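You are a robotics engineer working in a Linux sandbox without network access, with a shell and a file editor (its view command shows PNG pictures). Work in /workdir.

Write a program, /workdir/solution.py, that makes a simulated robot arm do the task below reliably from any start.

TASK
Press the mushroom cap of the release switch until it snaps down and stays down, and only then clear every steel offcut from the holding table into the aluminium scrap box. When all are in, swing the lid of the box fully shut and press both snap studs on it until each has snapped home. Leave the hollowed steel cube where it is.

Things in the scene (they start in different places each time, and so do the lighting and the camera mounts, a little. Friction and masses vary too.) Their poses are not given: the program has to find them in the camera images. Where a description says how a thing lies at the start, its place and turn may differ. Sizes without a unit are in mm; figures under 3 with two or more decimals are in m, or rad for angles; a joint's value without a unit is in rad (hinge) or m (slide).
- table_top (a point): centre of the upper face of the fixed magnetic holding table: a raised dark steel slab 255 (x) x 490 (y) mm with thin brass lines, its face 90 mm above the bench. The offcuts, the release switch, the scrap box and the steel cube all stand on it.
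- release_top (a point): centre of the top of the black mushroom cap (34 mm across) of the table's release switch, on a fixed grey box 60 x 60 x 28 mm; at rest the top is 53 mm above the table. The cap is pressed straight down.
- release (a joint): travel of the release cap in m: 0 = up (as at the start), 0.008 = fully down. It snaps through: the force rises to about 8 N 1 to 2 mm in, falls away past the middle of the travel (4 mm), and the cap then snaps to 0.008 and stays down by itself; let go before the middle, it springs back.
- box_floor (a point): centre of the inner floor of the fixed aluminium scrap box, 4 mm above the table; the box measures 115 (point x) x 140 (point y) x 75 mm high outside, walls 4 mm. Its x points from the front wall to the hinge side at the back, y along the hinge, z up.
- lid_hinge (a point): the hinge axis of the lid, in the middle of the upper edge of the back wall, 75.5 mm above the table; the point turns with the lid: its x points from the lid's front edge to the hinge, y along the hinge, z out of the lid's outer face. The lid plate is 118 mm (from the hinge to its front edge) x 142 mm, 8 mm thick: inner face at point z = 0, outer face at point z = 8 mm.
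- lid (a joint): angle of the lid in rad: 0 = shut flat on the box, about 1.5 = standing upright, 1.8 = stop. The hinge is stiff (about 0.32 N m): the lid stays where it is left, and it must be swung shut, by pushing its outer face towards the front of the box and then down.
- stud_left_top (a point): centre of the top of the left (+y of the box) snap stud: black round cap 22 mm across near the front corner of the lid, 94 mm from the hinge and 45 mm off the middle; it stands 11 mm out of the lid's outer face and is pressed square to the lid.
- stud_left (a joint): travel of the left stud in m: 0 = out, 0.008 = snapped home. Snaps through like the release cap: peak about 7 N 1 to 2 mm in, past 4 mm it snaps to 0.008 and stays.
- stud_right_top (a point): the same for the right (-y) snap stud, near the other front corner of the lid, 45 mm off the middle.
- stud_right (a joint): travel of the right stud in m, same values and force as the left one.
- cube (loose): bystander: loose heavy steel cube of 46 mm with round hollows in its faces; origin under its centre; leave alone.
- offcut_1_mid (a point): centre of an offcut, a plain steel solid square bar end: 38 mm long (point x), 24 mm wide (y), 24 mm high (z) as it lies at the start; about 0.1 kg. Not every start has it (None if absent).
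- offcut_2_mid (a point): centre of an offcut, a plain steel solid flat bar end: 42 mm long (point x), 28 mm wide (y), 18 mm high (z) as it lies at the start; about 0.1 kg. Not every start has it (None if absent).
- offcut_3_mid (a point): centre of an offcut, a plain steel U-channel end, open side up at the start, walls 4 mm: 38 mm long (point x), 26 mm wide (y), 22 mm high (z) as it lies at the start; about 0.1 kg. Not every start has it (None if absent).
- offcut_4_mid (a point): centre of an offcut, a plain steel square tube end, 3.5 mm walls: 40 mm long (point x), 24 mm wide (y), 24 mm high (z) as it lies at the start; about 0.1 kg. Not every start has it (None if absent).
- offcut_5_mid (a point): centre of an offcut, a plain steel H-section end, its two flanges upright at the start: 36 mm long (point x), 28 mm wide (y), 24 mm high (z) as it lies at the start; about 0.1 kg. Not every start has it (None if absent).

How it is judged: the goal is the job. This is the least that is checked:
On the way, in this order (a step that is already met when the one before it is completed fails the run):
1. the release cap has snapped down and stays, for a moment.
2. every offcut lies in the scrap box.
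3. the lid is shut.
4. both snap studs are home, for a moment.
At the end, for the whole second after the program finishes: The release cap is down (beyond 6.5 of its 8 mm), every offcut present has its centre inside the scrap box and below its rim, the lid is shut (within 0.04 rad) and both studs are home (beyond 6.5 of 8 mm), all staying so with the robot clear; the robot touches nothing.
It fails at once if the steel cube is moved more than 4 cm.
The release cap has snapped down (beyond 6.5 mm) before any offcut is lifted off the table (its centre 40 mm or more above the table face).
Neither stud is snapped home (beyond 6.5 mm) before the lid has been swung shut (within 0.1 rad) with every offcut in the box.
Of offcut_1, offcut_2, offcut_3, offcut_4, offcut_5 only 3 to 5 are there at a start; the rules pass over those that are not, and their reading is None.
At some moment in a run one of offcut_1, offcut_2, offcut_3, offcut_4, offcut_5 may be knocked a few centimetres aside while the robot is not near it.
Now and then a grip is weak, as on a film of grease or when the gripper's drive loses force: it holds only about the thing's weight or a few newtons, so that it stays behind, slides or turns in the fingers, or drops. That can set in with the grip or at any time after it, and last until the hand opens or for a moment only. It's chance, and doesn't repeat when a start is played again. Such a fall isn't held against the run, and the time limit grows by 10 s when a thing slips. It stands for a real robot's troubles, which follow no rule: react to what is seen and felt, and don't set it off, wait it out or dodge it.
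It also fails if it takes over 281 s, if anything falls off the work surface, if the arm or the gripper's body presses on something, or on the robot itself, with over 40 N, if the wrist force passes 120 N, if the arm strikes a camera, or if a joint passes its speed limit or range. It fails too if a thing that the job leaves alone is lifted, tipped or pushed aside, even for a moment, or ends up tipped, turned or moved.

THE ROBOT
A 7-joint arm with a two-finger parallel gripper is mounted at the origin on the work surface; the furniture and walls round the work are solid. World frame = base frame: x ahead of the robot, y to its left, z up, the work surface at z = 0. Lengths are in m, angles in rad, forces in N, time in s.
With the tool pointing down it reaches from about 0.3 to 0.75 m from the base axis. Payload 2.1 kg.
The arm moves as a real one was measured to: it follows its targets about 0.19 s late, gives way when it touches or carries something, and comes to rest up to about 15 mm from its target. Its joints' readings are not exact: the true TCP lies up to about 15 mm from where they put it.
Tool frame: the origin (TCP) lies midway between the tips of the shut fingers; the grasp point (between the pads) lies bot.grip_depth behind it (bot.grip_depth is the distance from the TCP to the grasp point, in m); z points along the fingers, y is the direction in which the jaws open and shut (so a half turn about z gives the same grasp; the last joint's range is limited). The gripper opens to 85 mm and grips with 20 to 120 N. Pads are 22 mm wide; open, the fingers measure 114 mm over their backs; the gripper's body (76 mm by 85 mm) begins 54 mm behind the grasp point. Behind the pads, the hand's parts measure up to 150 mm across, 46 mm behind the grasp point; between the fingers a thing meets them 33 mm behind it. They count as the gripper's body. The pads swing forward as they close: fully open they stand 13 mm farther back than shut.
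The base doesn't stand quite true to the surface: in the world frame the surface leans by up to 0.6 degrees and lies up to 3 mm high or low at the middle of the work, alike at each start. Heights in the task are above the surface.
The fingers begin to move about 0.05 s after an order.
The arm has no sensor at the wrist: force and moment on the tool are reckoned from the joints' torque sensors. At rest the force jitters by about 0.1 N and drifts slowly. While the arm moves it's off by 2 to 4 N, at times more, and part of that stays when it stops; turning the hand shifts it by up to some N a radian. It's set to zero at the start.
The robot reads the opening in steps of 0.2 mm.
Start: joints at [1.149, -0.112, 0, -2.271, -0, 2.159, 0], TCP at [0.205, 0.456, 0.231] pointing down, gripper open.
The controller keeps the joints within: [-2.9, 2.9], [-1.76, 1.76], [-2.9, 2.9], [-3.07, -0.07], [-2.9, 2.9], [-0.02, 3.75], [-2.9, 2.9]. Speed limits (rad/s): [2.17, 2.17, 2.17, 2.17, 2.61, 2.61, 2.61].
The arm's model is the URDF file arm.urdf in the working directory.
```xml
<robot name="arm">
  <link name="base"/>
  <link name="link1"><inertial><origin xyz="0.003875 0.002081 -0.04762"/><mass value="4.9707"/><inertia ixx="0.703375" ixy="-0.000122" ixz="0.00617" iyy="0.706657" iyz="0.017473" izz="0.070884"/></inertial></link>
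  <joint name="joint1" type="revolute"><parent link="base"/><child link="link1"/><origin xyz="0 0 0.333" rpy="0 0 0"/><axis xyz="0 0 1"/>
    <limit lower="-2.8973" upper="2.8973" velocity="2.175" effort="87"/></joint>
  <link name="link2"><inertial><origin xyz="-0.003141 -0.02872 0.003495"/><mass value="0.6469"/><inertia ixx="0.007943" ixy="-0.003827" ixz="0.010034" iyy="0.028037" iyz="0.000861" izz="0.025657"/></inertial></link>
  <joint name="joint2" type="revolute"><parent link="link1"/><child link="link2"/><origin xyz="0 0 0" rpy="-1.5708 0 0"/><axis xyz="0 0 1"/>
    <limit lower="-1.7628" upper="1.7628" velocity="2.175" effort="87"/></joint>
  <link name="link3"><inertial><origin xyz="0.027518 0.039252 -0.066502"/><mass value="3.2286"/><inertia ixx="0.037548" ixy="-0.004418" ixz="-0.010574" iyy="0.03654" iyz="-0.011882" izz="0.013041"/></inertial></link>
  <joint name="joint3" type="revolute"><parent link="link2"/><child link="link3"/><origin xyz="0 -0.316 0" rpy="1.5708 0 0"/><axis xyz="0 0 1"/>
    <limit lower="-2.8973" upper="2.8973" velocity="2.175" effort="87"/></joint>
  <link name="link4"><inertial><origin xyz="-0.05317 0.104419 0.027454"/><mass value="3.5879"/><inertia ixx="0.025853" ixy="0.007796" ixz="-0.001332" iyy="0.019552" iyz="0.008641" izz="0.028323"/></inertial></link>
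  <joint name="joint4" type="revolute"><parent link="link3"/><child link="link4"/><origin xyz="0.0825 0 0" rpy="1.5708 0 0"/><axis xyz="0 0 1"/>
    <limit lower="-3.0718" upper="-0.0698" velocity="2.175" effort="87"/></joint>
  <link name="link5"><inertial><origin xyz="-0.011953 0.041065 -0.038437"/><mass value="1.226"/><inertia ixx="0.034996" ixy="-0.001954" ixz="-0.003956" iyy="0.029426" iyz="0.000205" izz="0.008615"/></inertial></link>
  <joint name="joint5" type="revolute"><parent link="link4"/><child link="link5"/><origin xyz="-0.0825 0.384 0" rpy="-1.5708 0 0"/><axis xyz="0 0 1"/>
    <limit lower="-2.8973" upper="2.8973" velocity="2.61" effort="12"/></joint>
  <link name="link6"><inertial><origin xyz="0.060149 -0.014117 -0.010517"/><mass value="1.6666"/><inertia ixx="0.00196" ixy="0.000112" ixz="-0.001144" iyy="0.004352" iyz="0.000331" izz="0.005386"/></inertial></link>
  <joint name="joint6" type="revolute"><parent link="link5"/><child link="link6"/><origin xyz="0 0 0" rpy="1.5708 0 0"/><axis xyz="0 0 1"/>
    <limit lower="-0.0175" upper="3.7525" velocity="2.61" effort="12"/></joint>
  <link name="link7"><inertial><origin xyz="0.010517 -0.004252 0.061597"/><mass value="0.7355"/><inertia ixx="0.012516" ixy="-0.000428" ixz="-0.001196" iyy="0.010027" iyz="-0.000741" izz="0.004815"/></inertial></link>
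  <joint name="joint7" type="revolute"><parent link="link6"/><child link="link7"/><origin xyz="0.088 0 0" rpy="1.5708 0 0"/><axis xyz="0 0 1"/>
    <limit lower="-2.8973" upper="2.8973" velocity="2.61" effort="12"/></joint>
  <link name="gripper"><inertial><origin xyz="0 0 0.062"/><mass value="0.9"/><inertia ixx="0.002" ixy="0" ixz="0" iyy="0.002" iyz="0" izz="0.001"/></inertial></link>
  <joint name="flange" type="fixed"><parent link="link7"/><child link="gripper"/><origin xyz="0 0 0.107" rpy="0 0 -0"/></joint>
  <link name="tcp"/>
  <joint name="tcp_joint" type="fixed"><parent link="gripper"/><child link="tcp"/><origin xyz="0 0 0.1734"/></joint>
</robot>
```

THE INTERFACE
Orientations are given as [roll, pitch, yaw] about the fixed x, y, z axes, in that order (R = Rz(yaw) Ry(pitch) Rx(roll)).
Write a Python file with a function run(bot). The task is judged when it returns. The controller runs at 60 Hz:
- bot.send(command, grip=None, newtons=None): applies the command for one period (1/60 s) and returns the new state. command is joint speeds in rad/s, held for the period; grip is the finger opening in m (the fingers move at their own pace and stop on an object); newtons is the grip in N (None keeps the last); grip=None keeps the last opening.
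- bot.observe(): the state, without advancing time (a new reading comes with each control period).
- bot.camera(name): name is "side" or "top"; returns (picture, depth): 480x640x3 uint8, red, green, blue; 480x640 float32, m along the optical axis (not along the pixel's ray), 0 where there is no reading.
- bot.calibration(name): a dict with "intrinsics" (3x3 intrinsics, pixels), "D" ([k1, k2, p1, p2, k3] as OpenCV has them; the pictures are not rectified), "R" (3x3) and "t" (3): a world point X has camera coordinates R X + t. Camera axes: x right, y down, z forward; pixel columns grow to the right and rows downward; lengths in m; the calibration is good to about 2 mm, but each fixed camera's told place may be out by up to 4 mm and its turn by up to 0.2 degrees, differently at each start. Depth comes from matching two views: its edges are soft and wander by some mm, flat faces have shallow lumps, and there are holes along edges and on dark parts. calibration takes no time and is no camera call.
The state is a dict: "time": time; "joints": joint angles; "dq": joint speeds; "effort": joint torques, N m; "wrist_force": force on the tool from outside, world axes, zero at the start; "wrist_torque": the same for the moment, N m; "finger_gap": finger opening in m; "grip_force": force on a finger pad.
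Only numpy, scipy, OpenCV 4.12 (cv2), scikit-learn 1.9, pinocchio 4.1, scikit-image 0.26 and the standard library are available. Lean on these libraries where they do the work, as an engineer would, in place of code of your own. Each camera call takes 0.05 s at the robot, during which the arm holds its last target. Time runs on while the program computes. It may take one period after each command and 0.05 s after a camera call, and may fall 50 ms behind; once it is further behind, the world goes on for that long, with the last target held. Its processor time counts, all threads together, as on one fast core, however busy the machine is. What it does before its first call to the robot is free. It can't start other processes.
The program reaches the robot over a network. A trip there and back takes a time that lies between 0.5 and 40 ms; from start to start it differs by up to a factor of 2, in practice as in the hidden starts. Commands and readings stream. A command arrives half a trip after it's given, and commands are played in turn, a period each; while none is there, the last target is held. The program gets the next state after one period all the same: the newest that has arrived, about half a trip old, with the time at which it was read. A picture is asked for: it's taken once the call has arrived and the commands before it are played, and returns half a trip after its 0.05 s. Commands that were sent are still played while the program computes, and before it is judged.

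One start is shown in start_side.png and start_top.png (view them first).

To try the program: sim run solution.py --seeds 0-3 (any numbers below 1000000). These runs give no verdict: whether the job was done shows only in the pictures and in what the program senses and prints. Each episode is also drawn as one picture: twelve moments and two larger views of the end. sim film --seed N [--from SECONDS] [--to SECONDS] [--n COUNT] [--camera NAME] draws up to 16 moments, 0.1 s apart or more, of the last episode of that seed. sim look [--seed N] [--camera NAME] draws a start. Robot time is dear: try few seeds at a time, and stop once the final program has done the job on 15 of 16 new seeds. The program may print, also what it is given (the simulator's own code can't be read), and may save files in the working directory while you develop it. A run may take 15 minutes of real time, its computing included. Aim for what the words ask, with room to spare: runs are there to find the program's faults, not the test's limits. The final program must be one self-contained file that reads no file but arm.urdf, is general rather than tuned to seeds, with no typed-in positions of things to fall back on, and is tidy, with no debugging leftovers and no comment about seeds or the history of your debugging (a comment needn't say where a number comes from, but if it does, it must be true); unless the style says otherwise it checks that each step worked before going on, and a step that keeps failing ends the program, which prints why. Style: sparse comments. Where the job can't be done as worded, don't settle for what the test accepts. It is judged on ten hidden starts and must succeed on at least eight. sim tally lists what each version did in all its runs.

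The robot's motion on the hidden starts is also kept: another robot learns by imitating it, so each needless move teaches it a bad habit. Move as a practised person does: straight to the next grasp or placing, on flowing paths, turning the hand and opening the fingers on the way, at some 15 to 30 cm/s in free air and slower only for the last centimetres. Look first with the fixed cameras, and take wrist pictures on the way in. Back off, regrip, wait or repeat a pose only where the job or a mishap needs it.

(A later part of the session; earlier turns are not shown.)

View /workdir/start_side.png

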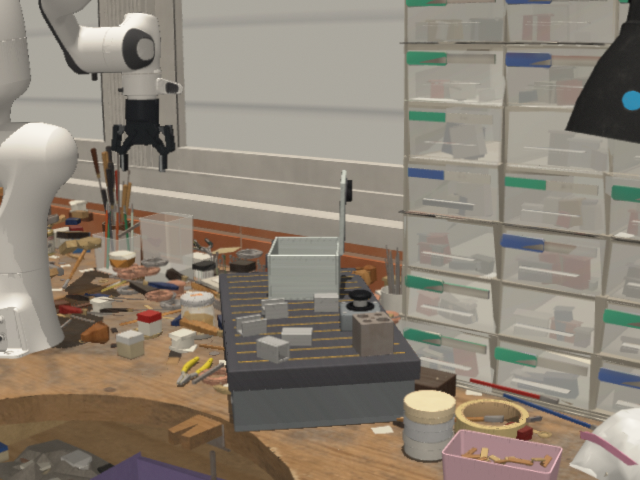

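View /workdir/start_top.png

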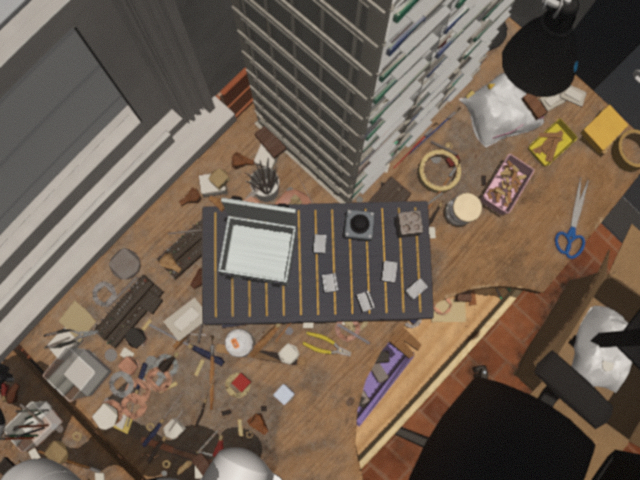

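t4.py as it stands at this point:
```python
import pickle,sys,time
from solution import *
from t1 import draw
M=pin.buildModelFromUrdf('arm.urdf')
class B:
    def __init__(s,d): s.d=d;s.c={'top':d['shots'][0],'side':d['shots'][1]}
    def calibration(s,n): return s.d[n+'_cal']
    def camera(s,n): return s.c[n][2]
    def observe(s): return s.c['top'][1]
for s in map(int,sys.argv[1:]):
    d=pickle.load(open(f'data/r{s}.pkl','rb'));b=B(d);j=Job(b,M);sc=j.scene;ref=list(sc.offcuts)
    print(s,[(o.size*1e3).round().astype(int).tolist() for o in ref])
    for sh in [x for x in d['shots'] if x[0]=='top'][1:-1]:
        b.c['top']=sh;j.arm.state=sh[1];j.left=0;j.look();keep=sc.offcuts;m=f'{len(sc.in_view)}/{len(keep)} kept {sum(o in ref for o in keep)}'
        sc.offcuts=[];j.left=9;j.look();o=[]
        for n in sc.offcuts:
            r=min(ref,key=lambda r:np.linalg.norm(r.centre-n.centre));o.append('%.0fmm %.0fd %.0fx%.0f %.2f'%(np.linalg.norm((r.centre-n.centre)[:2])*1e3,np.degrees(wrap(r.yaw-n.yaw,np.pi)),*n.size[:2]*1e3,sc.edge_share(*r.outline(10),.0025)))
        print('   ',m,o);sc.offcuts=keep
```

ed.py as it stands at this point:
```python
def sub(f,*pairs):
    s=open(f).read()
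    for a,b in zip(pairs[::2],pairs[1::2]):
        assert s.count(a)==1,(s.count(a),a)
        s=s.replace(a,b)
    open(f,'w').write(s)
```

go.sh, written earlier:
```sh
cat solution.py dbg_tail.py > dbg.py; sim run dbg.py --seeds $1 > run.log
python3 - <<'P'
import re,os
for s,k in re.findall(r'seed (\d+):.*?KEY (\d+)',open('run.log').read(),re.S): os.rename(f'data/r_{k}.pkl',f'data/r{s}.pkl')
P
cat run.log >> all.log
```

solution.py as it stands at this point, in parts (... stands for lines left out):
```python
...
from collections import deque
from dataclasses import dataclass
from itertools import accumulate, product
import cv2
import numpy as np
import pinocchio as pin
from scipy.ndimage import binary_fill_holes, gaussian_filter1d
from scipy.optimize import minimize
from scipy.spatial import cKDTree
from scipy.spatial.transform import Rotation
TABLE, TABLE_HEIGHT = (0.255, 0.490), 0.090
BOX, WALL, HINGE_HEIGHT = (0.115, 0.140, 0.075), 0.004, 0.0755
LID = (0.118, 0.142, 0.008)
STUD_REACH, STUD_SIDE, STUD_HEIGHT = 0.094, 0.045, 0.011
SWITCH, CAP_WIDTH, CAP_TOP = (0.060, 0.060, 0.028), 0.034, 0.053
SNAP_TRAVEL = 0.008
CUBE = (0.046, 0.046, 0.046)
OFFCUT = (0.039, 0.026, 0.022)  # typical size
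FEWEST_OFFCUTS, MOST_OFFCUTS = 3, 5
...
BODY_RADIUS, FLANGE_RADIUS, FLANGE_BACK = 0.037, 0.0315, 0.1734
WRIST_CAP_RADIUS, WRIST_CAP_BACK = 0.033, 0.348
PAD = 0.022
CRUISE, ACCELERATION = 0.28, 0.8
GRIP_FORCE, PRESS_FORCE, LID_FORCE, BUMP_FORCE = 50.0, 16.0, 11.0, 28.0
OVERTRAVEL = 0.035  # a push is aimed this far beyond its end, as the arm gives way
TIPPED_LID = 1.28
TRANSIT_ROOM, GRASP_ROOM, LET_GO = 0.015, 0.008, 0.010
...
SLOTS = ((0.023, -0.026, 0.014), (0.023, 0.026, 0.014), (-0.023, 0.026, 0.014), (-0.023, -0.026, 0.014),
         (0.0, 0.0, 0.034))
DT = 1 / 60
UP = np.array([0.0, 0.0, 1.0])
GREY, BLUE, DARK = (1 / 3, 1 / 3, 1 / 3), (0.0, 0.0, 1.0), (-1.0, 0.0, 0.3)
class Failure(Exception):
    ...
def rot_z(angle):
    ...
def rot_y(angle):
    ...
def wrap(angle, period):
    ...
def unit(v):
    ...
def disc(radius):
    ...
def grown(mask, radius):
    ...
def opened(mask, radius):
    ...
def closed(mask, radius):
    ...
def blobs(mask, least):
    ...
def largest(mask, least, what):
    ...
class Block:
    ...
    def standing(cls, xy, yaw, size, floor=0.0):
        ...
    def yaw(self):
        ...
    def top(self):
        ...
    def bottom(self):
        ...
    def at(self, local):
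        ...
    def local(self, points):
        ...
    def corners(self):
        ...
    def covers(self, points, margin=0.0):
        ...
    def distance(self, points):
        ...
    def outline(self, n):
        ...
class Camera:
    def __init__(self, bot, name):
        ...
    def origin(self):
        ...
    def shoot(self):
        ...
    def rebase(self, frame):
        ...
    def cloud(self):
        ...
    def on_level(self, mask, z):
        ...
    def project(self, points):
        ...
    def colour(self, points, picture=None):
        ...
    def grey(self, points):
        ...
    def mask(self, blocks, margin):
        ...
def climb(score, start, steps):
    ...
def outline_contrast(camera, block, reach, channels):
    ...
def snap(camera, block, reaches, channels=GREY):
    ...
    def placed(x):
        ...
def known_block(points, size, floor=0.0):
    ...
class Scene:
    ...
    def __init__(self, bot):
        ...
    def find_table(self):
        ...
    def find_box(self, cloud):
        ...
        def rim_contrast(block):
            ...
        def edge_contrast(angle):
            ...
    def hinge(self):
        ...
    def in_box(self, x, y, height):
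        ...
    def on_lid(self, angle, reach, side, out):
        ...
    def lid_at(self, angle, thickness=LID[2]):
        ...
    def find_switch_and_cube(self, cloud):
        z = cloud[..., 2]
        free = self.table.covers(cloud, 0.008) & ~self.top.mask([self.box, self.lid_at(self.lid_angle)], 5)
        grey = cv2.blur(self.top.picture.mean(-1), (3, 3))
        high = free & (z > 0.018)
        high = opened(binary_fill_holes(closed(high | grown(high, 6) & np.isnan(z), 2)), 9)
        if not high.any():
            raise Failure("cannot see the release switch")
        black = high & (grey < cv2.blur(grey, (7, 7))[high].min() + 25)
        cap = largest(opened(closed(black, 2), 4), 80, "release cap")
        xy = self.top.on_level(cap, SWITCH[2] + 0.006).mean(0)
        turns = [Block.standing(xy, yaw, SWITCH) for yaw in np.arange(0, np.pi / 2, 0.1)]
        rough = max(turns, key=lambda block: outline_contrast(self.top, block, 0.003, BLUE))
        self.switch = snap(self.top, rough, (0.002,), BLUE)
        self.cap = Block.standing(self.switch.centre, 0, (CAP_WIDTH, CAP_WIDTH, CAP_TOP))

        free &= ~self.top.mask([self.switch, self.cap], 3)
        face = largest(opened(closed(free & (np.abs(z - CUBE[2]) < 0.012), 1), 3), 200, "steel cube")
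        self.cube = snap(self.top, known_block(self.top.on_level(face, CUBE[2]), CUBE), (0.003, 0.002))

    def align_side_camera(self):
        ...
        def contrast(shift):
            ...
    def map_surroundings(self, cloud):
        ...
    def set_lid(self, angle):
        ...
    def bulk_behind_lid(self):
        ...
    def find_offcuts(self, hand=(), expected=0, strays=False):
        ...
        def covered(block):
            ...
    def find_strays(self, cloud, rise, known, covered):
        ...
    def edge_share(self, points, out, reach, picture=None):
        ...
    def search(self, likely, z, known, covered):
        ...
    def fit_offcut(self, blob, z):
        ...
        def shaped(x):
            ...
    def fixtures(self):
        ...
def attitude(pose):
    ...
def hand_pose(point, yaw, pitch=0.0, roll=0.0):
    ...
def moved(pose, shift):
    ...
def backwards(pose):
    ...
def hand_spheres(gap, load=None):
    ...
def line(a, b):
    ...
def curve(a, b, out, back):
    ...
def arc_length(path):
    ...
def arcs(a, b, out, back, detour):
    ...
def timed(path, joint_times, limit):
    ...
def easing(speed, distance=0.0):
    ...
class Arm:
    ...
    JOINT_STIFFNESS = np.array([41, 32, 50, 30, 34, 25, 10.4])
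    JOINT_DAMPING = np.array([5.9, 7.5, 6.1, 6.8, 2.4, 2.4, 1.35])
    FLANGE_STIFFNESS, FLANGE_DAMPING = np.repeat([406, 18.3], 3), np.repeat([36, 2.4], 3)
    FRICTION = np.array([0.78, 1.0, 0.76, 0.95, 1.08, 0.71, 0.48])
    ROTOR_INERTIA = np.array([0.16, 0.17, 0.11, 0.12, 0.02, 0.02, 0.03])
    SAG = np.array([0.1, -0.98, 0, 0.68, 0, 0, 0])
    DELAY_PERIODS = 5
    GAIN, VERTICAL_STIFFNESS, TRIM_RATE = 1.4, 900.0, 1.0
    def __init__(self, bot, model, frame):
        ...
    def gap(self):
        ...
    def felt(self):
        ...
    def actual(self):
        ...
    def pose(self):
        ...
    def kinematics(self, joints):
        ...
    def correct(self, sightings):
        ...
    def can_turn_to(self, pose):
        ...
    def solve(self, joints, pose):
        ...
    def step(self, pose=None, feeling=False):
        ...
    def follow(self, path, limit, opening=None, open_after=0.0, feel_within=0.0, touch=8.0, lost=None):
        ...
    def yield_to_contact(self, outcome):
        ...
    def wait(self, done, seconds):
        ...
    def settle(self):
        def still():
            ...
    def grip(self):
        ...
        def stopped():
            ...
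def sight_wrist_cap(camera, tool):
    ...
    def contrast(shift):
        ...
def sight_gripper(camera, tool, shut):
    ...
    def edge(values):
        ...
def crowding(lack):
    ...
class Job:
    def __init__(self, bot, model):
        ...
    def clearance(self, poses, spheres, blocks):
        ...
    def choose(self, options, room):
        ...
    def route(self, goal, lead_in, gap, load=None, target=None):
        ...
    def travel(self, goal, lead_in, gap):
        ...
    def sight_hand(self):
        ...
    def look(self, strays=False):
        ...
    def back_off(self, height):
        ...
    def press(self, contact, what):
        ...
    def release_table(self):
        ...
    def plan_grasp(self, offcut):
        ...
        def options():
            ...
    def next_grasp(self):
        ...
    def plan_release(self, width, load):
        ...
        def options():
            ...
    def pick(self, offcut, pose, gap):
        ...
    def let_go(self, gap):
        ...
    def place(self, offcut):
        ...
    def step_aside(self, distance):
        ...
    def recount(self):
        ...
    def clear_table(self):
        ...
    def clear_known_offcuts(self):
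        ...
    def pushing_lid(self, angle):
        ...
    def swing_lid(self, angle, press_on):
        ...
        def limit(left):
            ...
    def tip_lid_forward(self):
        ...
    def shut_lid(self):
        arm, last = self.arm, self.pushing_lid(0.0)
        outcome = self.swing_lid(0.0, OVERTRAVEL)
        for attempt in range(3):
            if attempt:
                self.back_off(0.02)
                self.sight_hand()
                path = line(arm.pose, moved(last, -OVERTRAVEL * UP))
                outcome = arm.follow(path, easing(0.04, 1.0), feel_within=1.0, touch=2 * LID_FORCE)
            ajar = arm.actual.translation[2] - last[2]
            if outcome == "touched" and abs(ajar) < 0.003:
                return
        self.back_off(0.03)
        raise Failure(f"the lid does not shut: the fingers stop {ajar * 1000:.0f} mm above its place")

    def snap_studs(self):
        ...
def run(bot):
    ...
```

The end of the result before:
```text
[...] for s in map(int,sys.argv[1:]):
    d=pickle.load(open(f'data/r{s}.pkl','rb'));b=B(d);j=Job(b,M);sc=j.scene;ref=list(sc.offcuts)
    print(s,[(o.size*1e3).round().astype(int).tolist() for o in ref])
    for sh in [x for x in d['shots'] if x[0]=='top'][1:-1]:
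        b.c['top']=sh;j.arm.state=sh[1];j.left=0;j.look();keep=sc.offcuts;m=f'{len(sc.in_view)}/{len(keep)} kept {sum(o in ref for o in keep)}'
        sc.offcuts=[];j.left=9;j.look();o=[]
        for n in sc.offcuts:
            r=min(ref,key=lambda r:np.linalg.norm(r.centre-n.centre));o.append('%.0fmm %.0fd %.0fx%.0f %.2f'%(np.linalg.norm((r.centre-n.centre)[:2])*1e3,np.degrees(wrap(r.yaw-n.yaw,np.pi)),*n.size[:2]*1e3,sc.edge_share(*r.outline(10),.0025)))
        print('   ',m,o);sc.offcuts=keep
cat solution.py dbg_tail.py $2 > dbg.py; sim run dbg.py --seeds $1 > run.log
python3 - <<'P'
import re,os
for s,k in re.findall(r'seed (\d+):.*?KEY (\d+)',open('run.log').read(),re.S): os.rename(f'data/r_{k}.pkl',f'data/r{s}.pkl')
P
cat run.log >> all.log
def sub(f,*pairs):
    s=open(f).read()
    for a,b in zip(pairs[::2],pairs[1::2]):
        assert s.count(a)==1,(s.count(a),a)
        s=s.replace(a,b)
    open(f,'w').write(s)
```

```bash
cd /workdir && cat > t10.py <<'E'
import pickle,sys
seed=sys.argv[1];sys.argv=sys.argv[:1]
import solution as S
from solution import *
import t4
d=pickle.load(open(f'data/r{seed}.pkl','rb'));b=t4.B(d)
sc=Scene.__new__(Scene);sc.top,sc.side=Camera(b,'top'),Camera(b,'side');sc.top.shoot();sc.side.shoot()
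ms=[];ol=S.largest
def lg(m,l,w):
    r=ol(m,l,w);ms.append(r);return r
S.largest=lg
sc.find_table();print(sc.frame.translation,pin.rpy.matrixToRpy(sc.frame.rotation))
im=sc.top.picture.astype(np.uint8)[...,::-1].copy()
def dr(bl,c):
    for p in sc.top.project(bl.outline(30)[0]): cv2.circle(im,tuple(p.round().astype(int)),1,c,-1)
dr(sc.table,(0,255,0))
cloud=sc.top.cloud();sc.find_box(cloud);dr(sc.box,(0,0,255))
z=cloud[...,2]
free = sc.table.covers(cloud, 0.008) & ~sc.top.mask([sc.box, sc.lid_at(sc.lid_angle)], 5)
grey = cv2.blur(sc.top.picture.mean(-1), (3, 3))
high0 = free & (z > 0.018)
high = opened(binary_fill_holes(closed(high0 | grown(high0, 6) & np.isnan(z), 2)), 9)
black = high & (grey < cv2.blur(grey, (7, 7))[high].min() + 25)
m=np.dstack([ms[1]*120,high*200,black*255]).astype(np.uint8)
zz=cv2.applyColorMap(np.clip(np.nan_to_num(z,nan=-1)*2500+50,0,255).astype(np.uint8),cv2.COLORMAP_JET)
cv2.imwrite('t.png',np.hstack([im,m,zz]))
E
python3 t10.py 303
```

View /workdir/t.png

```text
[ 0.5 -0.2  0.1] [-0. -0. -0.]
```

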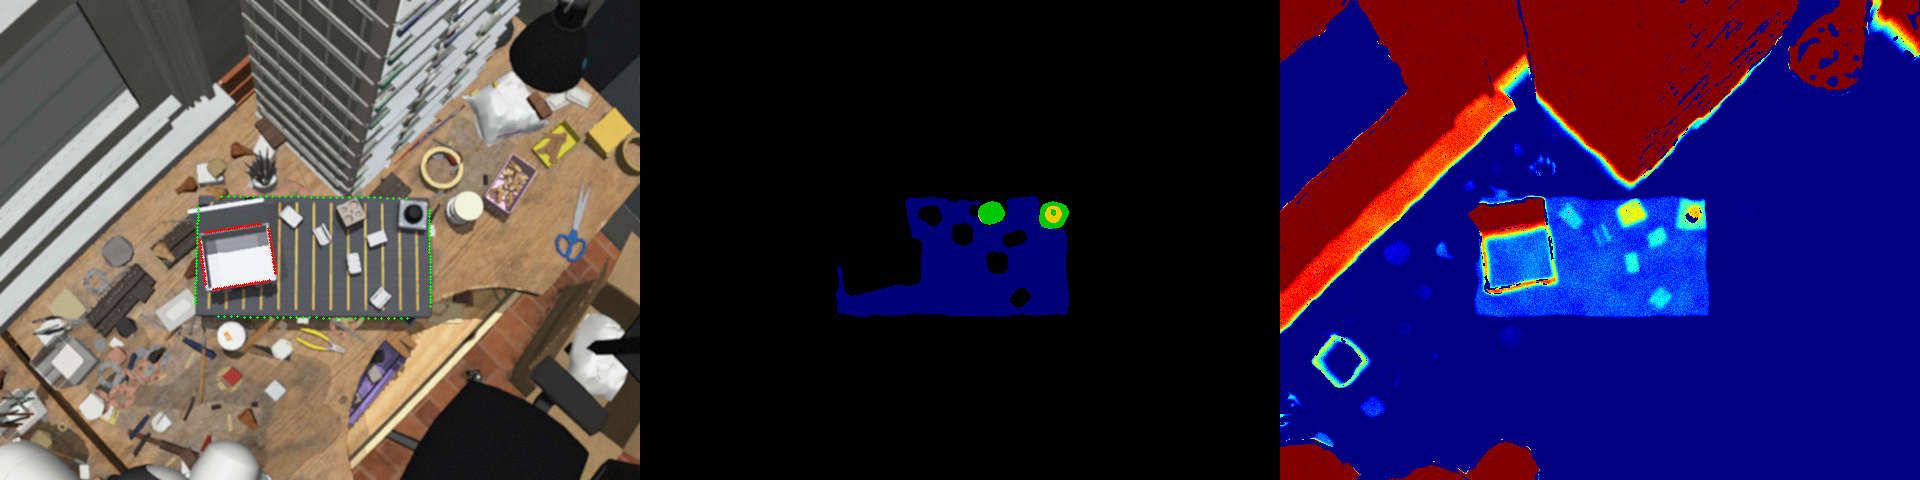

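```bash
cd /workdir && cp solution.py prev.py && python3 - <<'E'
from ed import sub
sub('solution.py',
'''        grey = cv2.blur(self.top.picture.mean(-1), (3, 3))
        high = free''','''        high = free''',
'''        black = high & (grey < cv2.blur(grey, (7, 7))[high].min() + 25)
        cap = largest(opened(closed(black, 2), 4), 80, "release cap")
        xy = self.top.on_level(cap, SWITCH[2] + 0.006).mean(0)
        turns = [Block.standing(xy, yaw, SWITCH) for yaw in np.arange(0, np.pi / 2, 0.1)]
        rough = max(turns, key''','''        matt = cv2.morphologyEx(self.top.picture.mean(-1), cv2.MORPH_OPEN, disc(5))  # without highlights
        black = high & (matt < cv2.blur(matt, (7, 7))[high].min() + 20)
        cap = largest(opened(black, 3), 40, "release cap")
        xy = self.top.on_level(cap, SWITCH[2] + 0.006).mean(0)[:2]
        tries = [Block.standing(xy + shift, yaw, SWITCH)
                 for shift in product((-0.004, 0, 0.004), repeat=2) for yaw in np.arange(0, np.pi / 2, 0.15)]
        rough = max(tries, key''')
E
cat > t11.py <<'E'
import pickle,sys,glob,time
import solution as S, prev as P, numpy as np
import t4,t1
np.set_printoptions(precision=1,suppress=True)
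for f in sorted(glob.glob('data/[rs][0-9]*.pkl')):
    d=pickle.load(open(f,'rb'));b=(t4.B if 'data/r' in f else t1.B)(d)
    try:
        t=time.time();n=S.Scene(b);t=time.time()-t
    except Exception as e: print(f,'FAIL',repr(e));continue
    try:
        p=P.Scene(b);df=(n.switch.centre-p.switch.centre)[:2]*1e3
    except Exception as e: df=e
    print(f[5:-4],n.frame.translation*1e3,'%.1f'%np.degrees(S.pin.rpy.matrixToRpy(n.frame.rotation)[2]),df,'c %.2f'%S.outline_contrast(n.top,n.switch,.002,S.BLUE),len(n.offcuts),'%.2f'%t)
E
python3 t11.py; sed -n 820,872p solution.py; tail -22 solution.py; cat sm.py
```

```text
r0 [ 478.3 -179.4   87.5] 0.2 [ 0.1 -0. ] c 1.34 5 0.63
r1 [ 472.5 -174.9   91.4] 0.1 [-0.  -0.1] c 1.07 4 0.51
r10 [ 476.2 -177.6   87.6] -0.1 [ 0.  -0.1] c 1.17 4 0.57
r100 [ 473.7 -183.9   86.2] -0.1 [-0.1  0. ] c 1.39 3 0.55
r101 [ 475.8 -178.6   89.4] -0.1 [0.1 0.1] c 1.60 5 0.49
r102 [ 480.1 -178.1   91.6] 0.1 [ 0.1 -0. ] c 1.39 3 0.47
r103 [ 476.5 -170.7   84.1] -0.0 [ 0. -0.] c 1.51 3 0.54
r104 [ 470.7 -179.9   86.1] 0.1 [-0.2 -0. ] c 1.19 4 0.69
r105 [ 478.6 -172.3   86.3] -0.2 [-0.1 -0.1] c 1.42 4 0.50
r106 [ 473.6 -182.2   85.1] 0.3 [-0.  0.] c 1.28 5 0.50
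r107 [ 476.5 -181.8   90.1] 0.2 [0.2 0.1] c 1.46 5 0.47
r11 [ 469. -180.   92.] 0.3 [-0.   0.1] c 1.24 3 0.49
r12 [ 475.4 -176.9   87.7] -0.1 [ 0.1 -0. ] c 1.56 5 0.43
r13 [ 476.9 -182.    91.6] 0.5 [0.  0.1] c 1.27 4 0.59
r14 [ 473.3 -175.5   91.3] 0.7 [0. 0.] c 1.32 3 0.48
r2 [ 478.8 -181.5   87.8] -1.0 [0.  0.2] c 1.36 4 0.41
r200 [ 473.2 -183.    86.5] -0.1 [-0.1 -0.1] c 1.14 2 0.52
r201 [ 475.6 -177.6   85.9] -0.0 [ 0.  -0.1] c 1.22 3 0.56
r202 [ 478.3 -180.1   92. ] 0.1 [ 0.  -0.2] c 1.17 5 0.47
r203 [ 475.4 -174.4   84.4] 0.2 [0.  0.1] c 1.12 3 0.41
r204 [ 480.3 -181.7   80.1] 0.1 [-0.  0.] c 1.38 4 0.45
r205 [ 475.6 -180.2   85.8] -0.0 [-0.1 -0.1] c 0.93 3 0.47
r206 [ 473.9 -181.2   87.4] 0.1 [-0.1 -0. ] c 1.06 5 0.48
r207 [ 471.9 -181.5   94.5] 0.3 [ 0. -0.] c 1.25 4 0.42
r3 [ 475.8 -181.8   89.3] 0.2 [0.  0.1] c 1.30 3 0.56
r300 [ 474.9 -180.5   88.3] -0.1 [-0.1  0.1] c 0.98 4 0.45
r301 [ 472.7 -185.8   87.4] 0.1 [-0.2 -0. ] c 1.21 4 0.57
r302 [ 480.9 -180.6   85.9] 0.2 [-0.   0.1] c 1.40 3 0.49
r303 [ 481.5 -180.6   82.8] -0.3 cannot see the release cap c 1.59 5 0.51
r304 [ 473.9 -174.6   89.6] 0.2 [ 0.1 -0. ] c 0.97 5 0.65
r305 [ 475.8 -175.7   87.2] 0.0 [-0.1  0. ] c 1.39 4 0.68
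r306 [ 476.8 -177.7   89.1] 0.0 [0.  0.2] c 1.24 4 0.63
r307 [ 478.6 -172.1   87. ] -0.1 [0. 0.] c 1.17 5 0.66
r4 [ 470.9 -177.6   85.9] 0.2 [0.1 0.1] c 1.48 4 0.62
r400 [ 477.2 -181.2   97.1] 0.2 [0.  0.1] c 1.29 3 0.62
r401 [ 474.1 -181.9   91.2] 0.2 [0. 0.] c 0.93 5 0.57
r402 [ 472.7 -178.    83.1] -0.4 [0.1 0. ] c 1.25 3 0.61
r403 [ 475.3 -184.3   82.6] -0.4 [ 0.1 -0. ] c 1.31 4 0.46
r404 [ 473.4 -177.3   86.3] -0.1 [-0.   0.1] c 1.24 3 0.61
r405 [ 474.  -187.1   86.4] 0.1 [-0.1  0.1] c 1.32 4 0.65
r406 [ 474.4 -179.    89.4] 1.2 [-0.3 -0. ] c 1.10 5 0.67
r407 [ 479.4 -180.9   90. ] -0.1 [-0.1  0. ] c 1.24 3 0.42
r5 [ 474.5 -177.8   88.1] 0.2 [-0.2 -0. ] c 1.36 3 0.58
r6 [ 476.6 -180.9   90.8] 0.1 [0.1 0. ] c 1.25 3 0.39
r7 [ 477.4 -178.6   91.3] 0.2 [-0. -0.] c 1.28 4 0.54
r8 [ 473.4 -179.    93.3] 0.2 [0.  0.1] c 1.28 3 0.61
r9 [ 480.9 -178.1   87.3] 0.1 [-0.1  0.1] c 1.43 5 0.73
s0 [ 478.3 -179.2   87.4] 0.2 [ 0.1 -0. ] c 1.34 5 0.52
s1 [ 472.5 -175.    91.5] 0.0 [ 0.1 -0. ] c 1.07 4 0.43
s10 [ 476.2 -177.6   87.6] -0.1 [ 0.  -0.1] c 1.17 4 0.61
s11 [ 469. -180.   92.] 0.3 [-0.   0.1] c 1.24 3 0.57
s12 [ 475.4 -176.9   87.7] -0.1 [ 0.1 -0. ] c 1.56 5 0.58
s13 [ 477.  -181.8   91.5] 0.5 [-0.  -0.1] c 1.26 4 0.51
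s2 [ 478.8 -181.5   87.8] -1.0 [0.  0.2] c 1.36 4 0.47
s3 [ 475.7 -181.8   89.6] 0.2 [-0.1  0.1] c 1.31 3 0.61
s4 [ 471.2 -177.7   85.8] 0.3 [-0.1  0.1] c 1.49 4 0.62
s5 [ 474.5 -177.8   88.2] 0.1 [0.1 0.1] c 1.35 3 0.55
s6 [ 476.4 -181.    91.1] 0.1 [-0.1 -0. ] c 1.25 3 0.60
s7 [ 477.3 -178.9   91.3] 0.2 [ 0.  -0.1] c 1.29 4 0.51
s8 [ 473.4 -179.    93.3] 0.2 [0.  0.1] c 1.28 3 0.44
s9 [ 480.9 -178.1   87.4] 0.1 [ 0.2 -0. ] c 1.43 5 0.48
        tops = np.array([edge(column) for column in camera.grey(rim[:, None] + offsets[:, None] * back)])
        if np.isfinite(tops).sum() > 3:
            upward = unit(np.cross(right, flange - camera.origin))
            higher = offsets[0] + 0.0004 * np.nanmedian(tops)
            sightings.append((FLANGE_BACK, upward, higher * (back @ upward), 0.0007))
    return sightings


def crowding(lack):
    return (max(lack, 0) / 0.0035) ** 2


class Job:
    def __init__(self, bot, model):
        self.scene = Scene(bot)
        self.arm = Arm(bot, model, self.scene.frame)
        self.arm.correct(sight_gripper(self.scene.side, self.arm.actual, shut=False))
        self.left, self.placed, self.vanished = len(self.scene.offcuts), 0, 0

    def clearance(self, poses, spheres, blocks):
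        """The least distance from the hand to any obstacle, for each pose."""
        points = poses[:, None, :3] + spheres[:, :3] @ attitude(poses).transpose(0, 2, 1)
        nearest = np.min([block.distance(points) for block in blocks], axis=0)
        outer = ~self.scene.table.covers(points, -spheres[:, 3:] - 0.02)
        to_surroundings = self.scene.surroundings.query(points[outer], distance_upper_bound=0.08)[0]
        nearest[outer] = np.minimum(nearest[outer], to_surroundings - 0.004)
        return (nearest - spheres[:, 3]).min(1)

    def choose(self, options, room):
        """Of (cost, poses, spheres, blocks, result), the cheapest once lack of room is paid for."""
        best, best_cost, tightest = None, np.inf, 0
        for cost, poses, spheres, blocks, result in options:
            if cost >= best_cost:
                break
            wanted = np.broadcast_to(room, len(poses))
            if cost + crowding(wanted[tightest] - self.clearance(poses[[tightest]], spheres, blocks)[0]) >= best_cost:
                continue
            lacks = wanted - self.clearance(poses, spheres, blocks)
            tightest = lacks.argmax()
            cost += crowding(lacks[tightest])
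            if cost < best_cost:
                best, best_cost = (result, cost, lacks[tightest]), cost
        return best

    def route(self, goal, lead_in, gap, load=None, target=None):
        """A flowing path to the goal, entered along the vector lead_in, and the length of its straight start."""
        scene, start = self.scene, self.arm.pose
        out = backwards(start)
        in_box = scene.box.covers(start[:3])
        lift = max(((BOX[2] + 0.005 if in_box else 0.022) - start[2]) / out[2], 0.008)
        if not in_box and start[2] > BOX[2] and scene.table.covers(start[:3], 0.08):
            out = unit((goal - start)[:3] + 0.1 * UP)
        a, b = moved(start, lift * out), moved(goal, lead_in)
        self.back_off(0.03)
        raise Failure(f"the lid does not shut: the fingers stop {ajar * 1000:.0f} mm above its place")

    def snap_studs(self):
        scene = self.scene
        for side, name in ((1, "left stud"), (-1, "right stud")):
            top = scene.on_lid(0.0, STUD_REACH, side * STUD_SIDE, LID[2] + STUD_HEIGHT)
            self.press(hand_pose(top, scene.box.yaw), name)


def run(bot):
    cv2.setNumThreads(1)
    model = pin.buildModelFromUrdf("arm.urdf")
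    try:
        job = Job(bot, model)
        job.release_table()
        job.clear_table()
        job.shut_lid()
        job.snap_studs()
        job.back_off(0.06)
    except Failure as failure:
        print(f"Stopped: {failure}")
import re,pickle,cv2,numpy as np
t=open('run.log').read();I=[]
for b in re.split(r'(?m)^(?=seed \d+:)',t)[1:]:
    L=b.split('\n');s=int(re.match(r'seed (\d+)',b)[1]);print(L[0],L[1][L[1].find('{'):])
    print('   offcuts',re.findall(r'find_offcuts (\S+)',b),'grips',re.findall(r'grip (\S+ \d+)N',b))
    print('   ',[(m[0],m[1],m[2].split()[-1]) for m in re.findall(r'(\S+) follow (\w+) at \[(.*?)\]',b) if m[1]!='there'],re.findall(r'CUBE.*|Stopped.*|\w*Error.*',b))
    print('   ',[re.findall(r', (-?[\d.]+)\)',c) for c in re.findall(r'correct \[(.*?)\]',b)[1:]])
    if 'correct' not in b or 'KEY' not in b: continue
    d=pickle.load(open(f'data/r{s}.pkl','rb'));im=d['shots'][-1][2][0][...,::-1].copy();uv=d['studs'][0]
    cr=lambda im,c,w,h,z:cv2.resize(cv2.getRectSubPix(im,(w,h),tuple(map(float,c))),None,fx=z,fy=z,interpolation=cv2.INTER_CUBIC)
    a=np.vstack([np.hstack([cr(im,uv[:2].mean(0)+[25,5],100,50,3),cr(im,uv[2],60,50,3)]),cr(d['shots'][-2][2][0][...,::-1].copy(),(315,255),320,180,1.5)])
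    cv2.putText(a,str(s),(5,20),0,.7,(0,0,255),2);I.append(a)
while len(I)%4:I.append(0*I[0])
cv2.imwrite('s.png',np.vstack([np.hstack(I[i:i+4]) for i in range(0,len(I),4)]))
```

```bash
cd /workdir && python3 - <<'E'
from ed import sub
sub('solution.py','abs(ajar) < 0.003','abs(ajar) < 0.004')
import pickle,sys,cv2,numpy as np
import t4,solution as S
d=pickle.load(open('data/r405.pkl','rb'));sc=S.Scene(t4.B(d));uv=sc.top.project(sc.cube.centre)
I=[cv2.resize(cv2.getRectSubPix(x[2][0][...,::-1].copy(),(60,60),tuple(map(float,uv))),None,fx=4,fy=4,interpolation=cv2.INTER_CUBIC) for x in d['shots'] if x[0]=='top']
for i in I: cv2.drawMarker(i,(120,120),(0,0,255),0,240,1)
cv2.imwrite('t.png',np.hstack(I))
E
cat dbg_tail.py; awk 'length>120' solution.py; md5sum solution.py; bash go.sh 303; python3 sm.py | grep -v "^    \[\["
```

View /workdir/t.png

View /workdir/s.png

```text


import pickle as _pk, time as _tm, traceback as _tb
np.set_printoptions(precision=1,suppress=True,linewidth=200)
_run=run;_L={'log':[],'shots':[],'ev':[]};_J=[]
def _wrap(cls,name,fmt):
    f=getattr(cls,name)
    def g(self,*a,**k):
        r=f(self,*a,**k);m=fmt(self,a,r)
        if m: print('%5.2f'%_B.observe()['time'],name,m)
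        return r
    setattr(cls,name,g)
_wrap(Arm,'step',lambda s,a,r:_L['log'].append(np.r_[s.state['time'],s.actual.translation,s.kinematics(s.wanted)[0].translation,s.felt,s.gap,s.state['grip_force'],s.state['joints'],s.wanted,s.target]))
_wrap(Arm,'follow',lambda s,a,r:f"{r} at {s.actual.translation*1e3} err {(s.actual.translation-a[0][-1,:3])*1e3} ori {np.degrees(a[0][-1,3:])} F {s.felt} gap {s.gap*1e3:.1f}")
_wrap(Arm,'grip',lambda s,a,r:f"{r*1e3:.1f} {s.state['grip_force']:.0f}N err {(s.actual.translation-s.pose[:3])*1e3} F {s.felt}")
_wrap(Arm,'correct',lambda s,a,r:f"{[(x[0],round(float(x[2])*1e3,1)) for x in a[0]]} {s.errors*1e3}")
_wrap(Scene,'find_offcuts',lambda s,a,r:f"{len(s.in_view)}/{len(s.offcuts)} "+' '.join(str((np.r_[o.centre[:2],o.size]*1e3).round().astype(int).tolist()) for o in s.offcuts))
_wrap(Job,'__init__',lambda s,a,r:_J.append(s))
class _Bot:
    def __init__(s,b): s.b=b
    def __getattr__(s,n): return getattr(s.b,n)
    def camera(s,n):
        r=s.b.camera(n);_L['shots'].append((n,s.b.observe(),r));return r
def run(bot):
    global _B
    _B=bot
    try: _run(_Bot(bot))
    except Exception: print(_tb.format_exc())
    print('END %.1f'%bot.observe()['time'])
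    if _J:
        j=_J[0];j.sight_hand();sc=j.scene
        c=snap(sc.top,sc.cube,(.003,.002));print('CUBE',(c.centre-sc.cube.centre)[:2]*1e3,round(np.degrees(c.yaw-sc.cube.yaw),1))
        _L['studs']=[sc.side.project(np.array([sc.on_lid(0,STUD_REACH,s*STUD_SIDE,.011) for s in(-1,1)]+[np.r_[sc.cap.centre[:2],.045]]))]
    for n in('top','side'): _L[n+'_cal']=bot.calibration(n)
    k=int(_L['shots'][0][2][0].astype(np.int64).sum())%1000000
    _pk.dump(_L,open(f'data/r_{k}.pkl','wb'));print('KEY',k)
ebadbcedb4bef809aa4ff09e52d328d2  solution.py
seed 303: ran (40.82 s, 0.65 s of it while the program computed) {'wrist_N': 20.98, 'joint_speed': 0.57}
   offcuts ['5/5', '1/5', '4/4', '3/3', '2/2', '1/1', '0/0'] grips ['26.5 53', '23.0 50', '27.0 49', '25.4 48', '22.9 50']
    [('5.88', 'touched', '46.'), ('35.58', 'touched', '86.2'), ('37.00', 'touched', '89.2'), ('38.62', 'touched', '89.1')] ['CUBE [ 0. -0.] -0.1']
```

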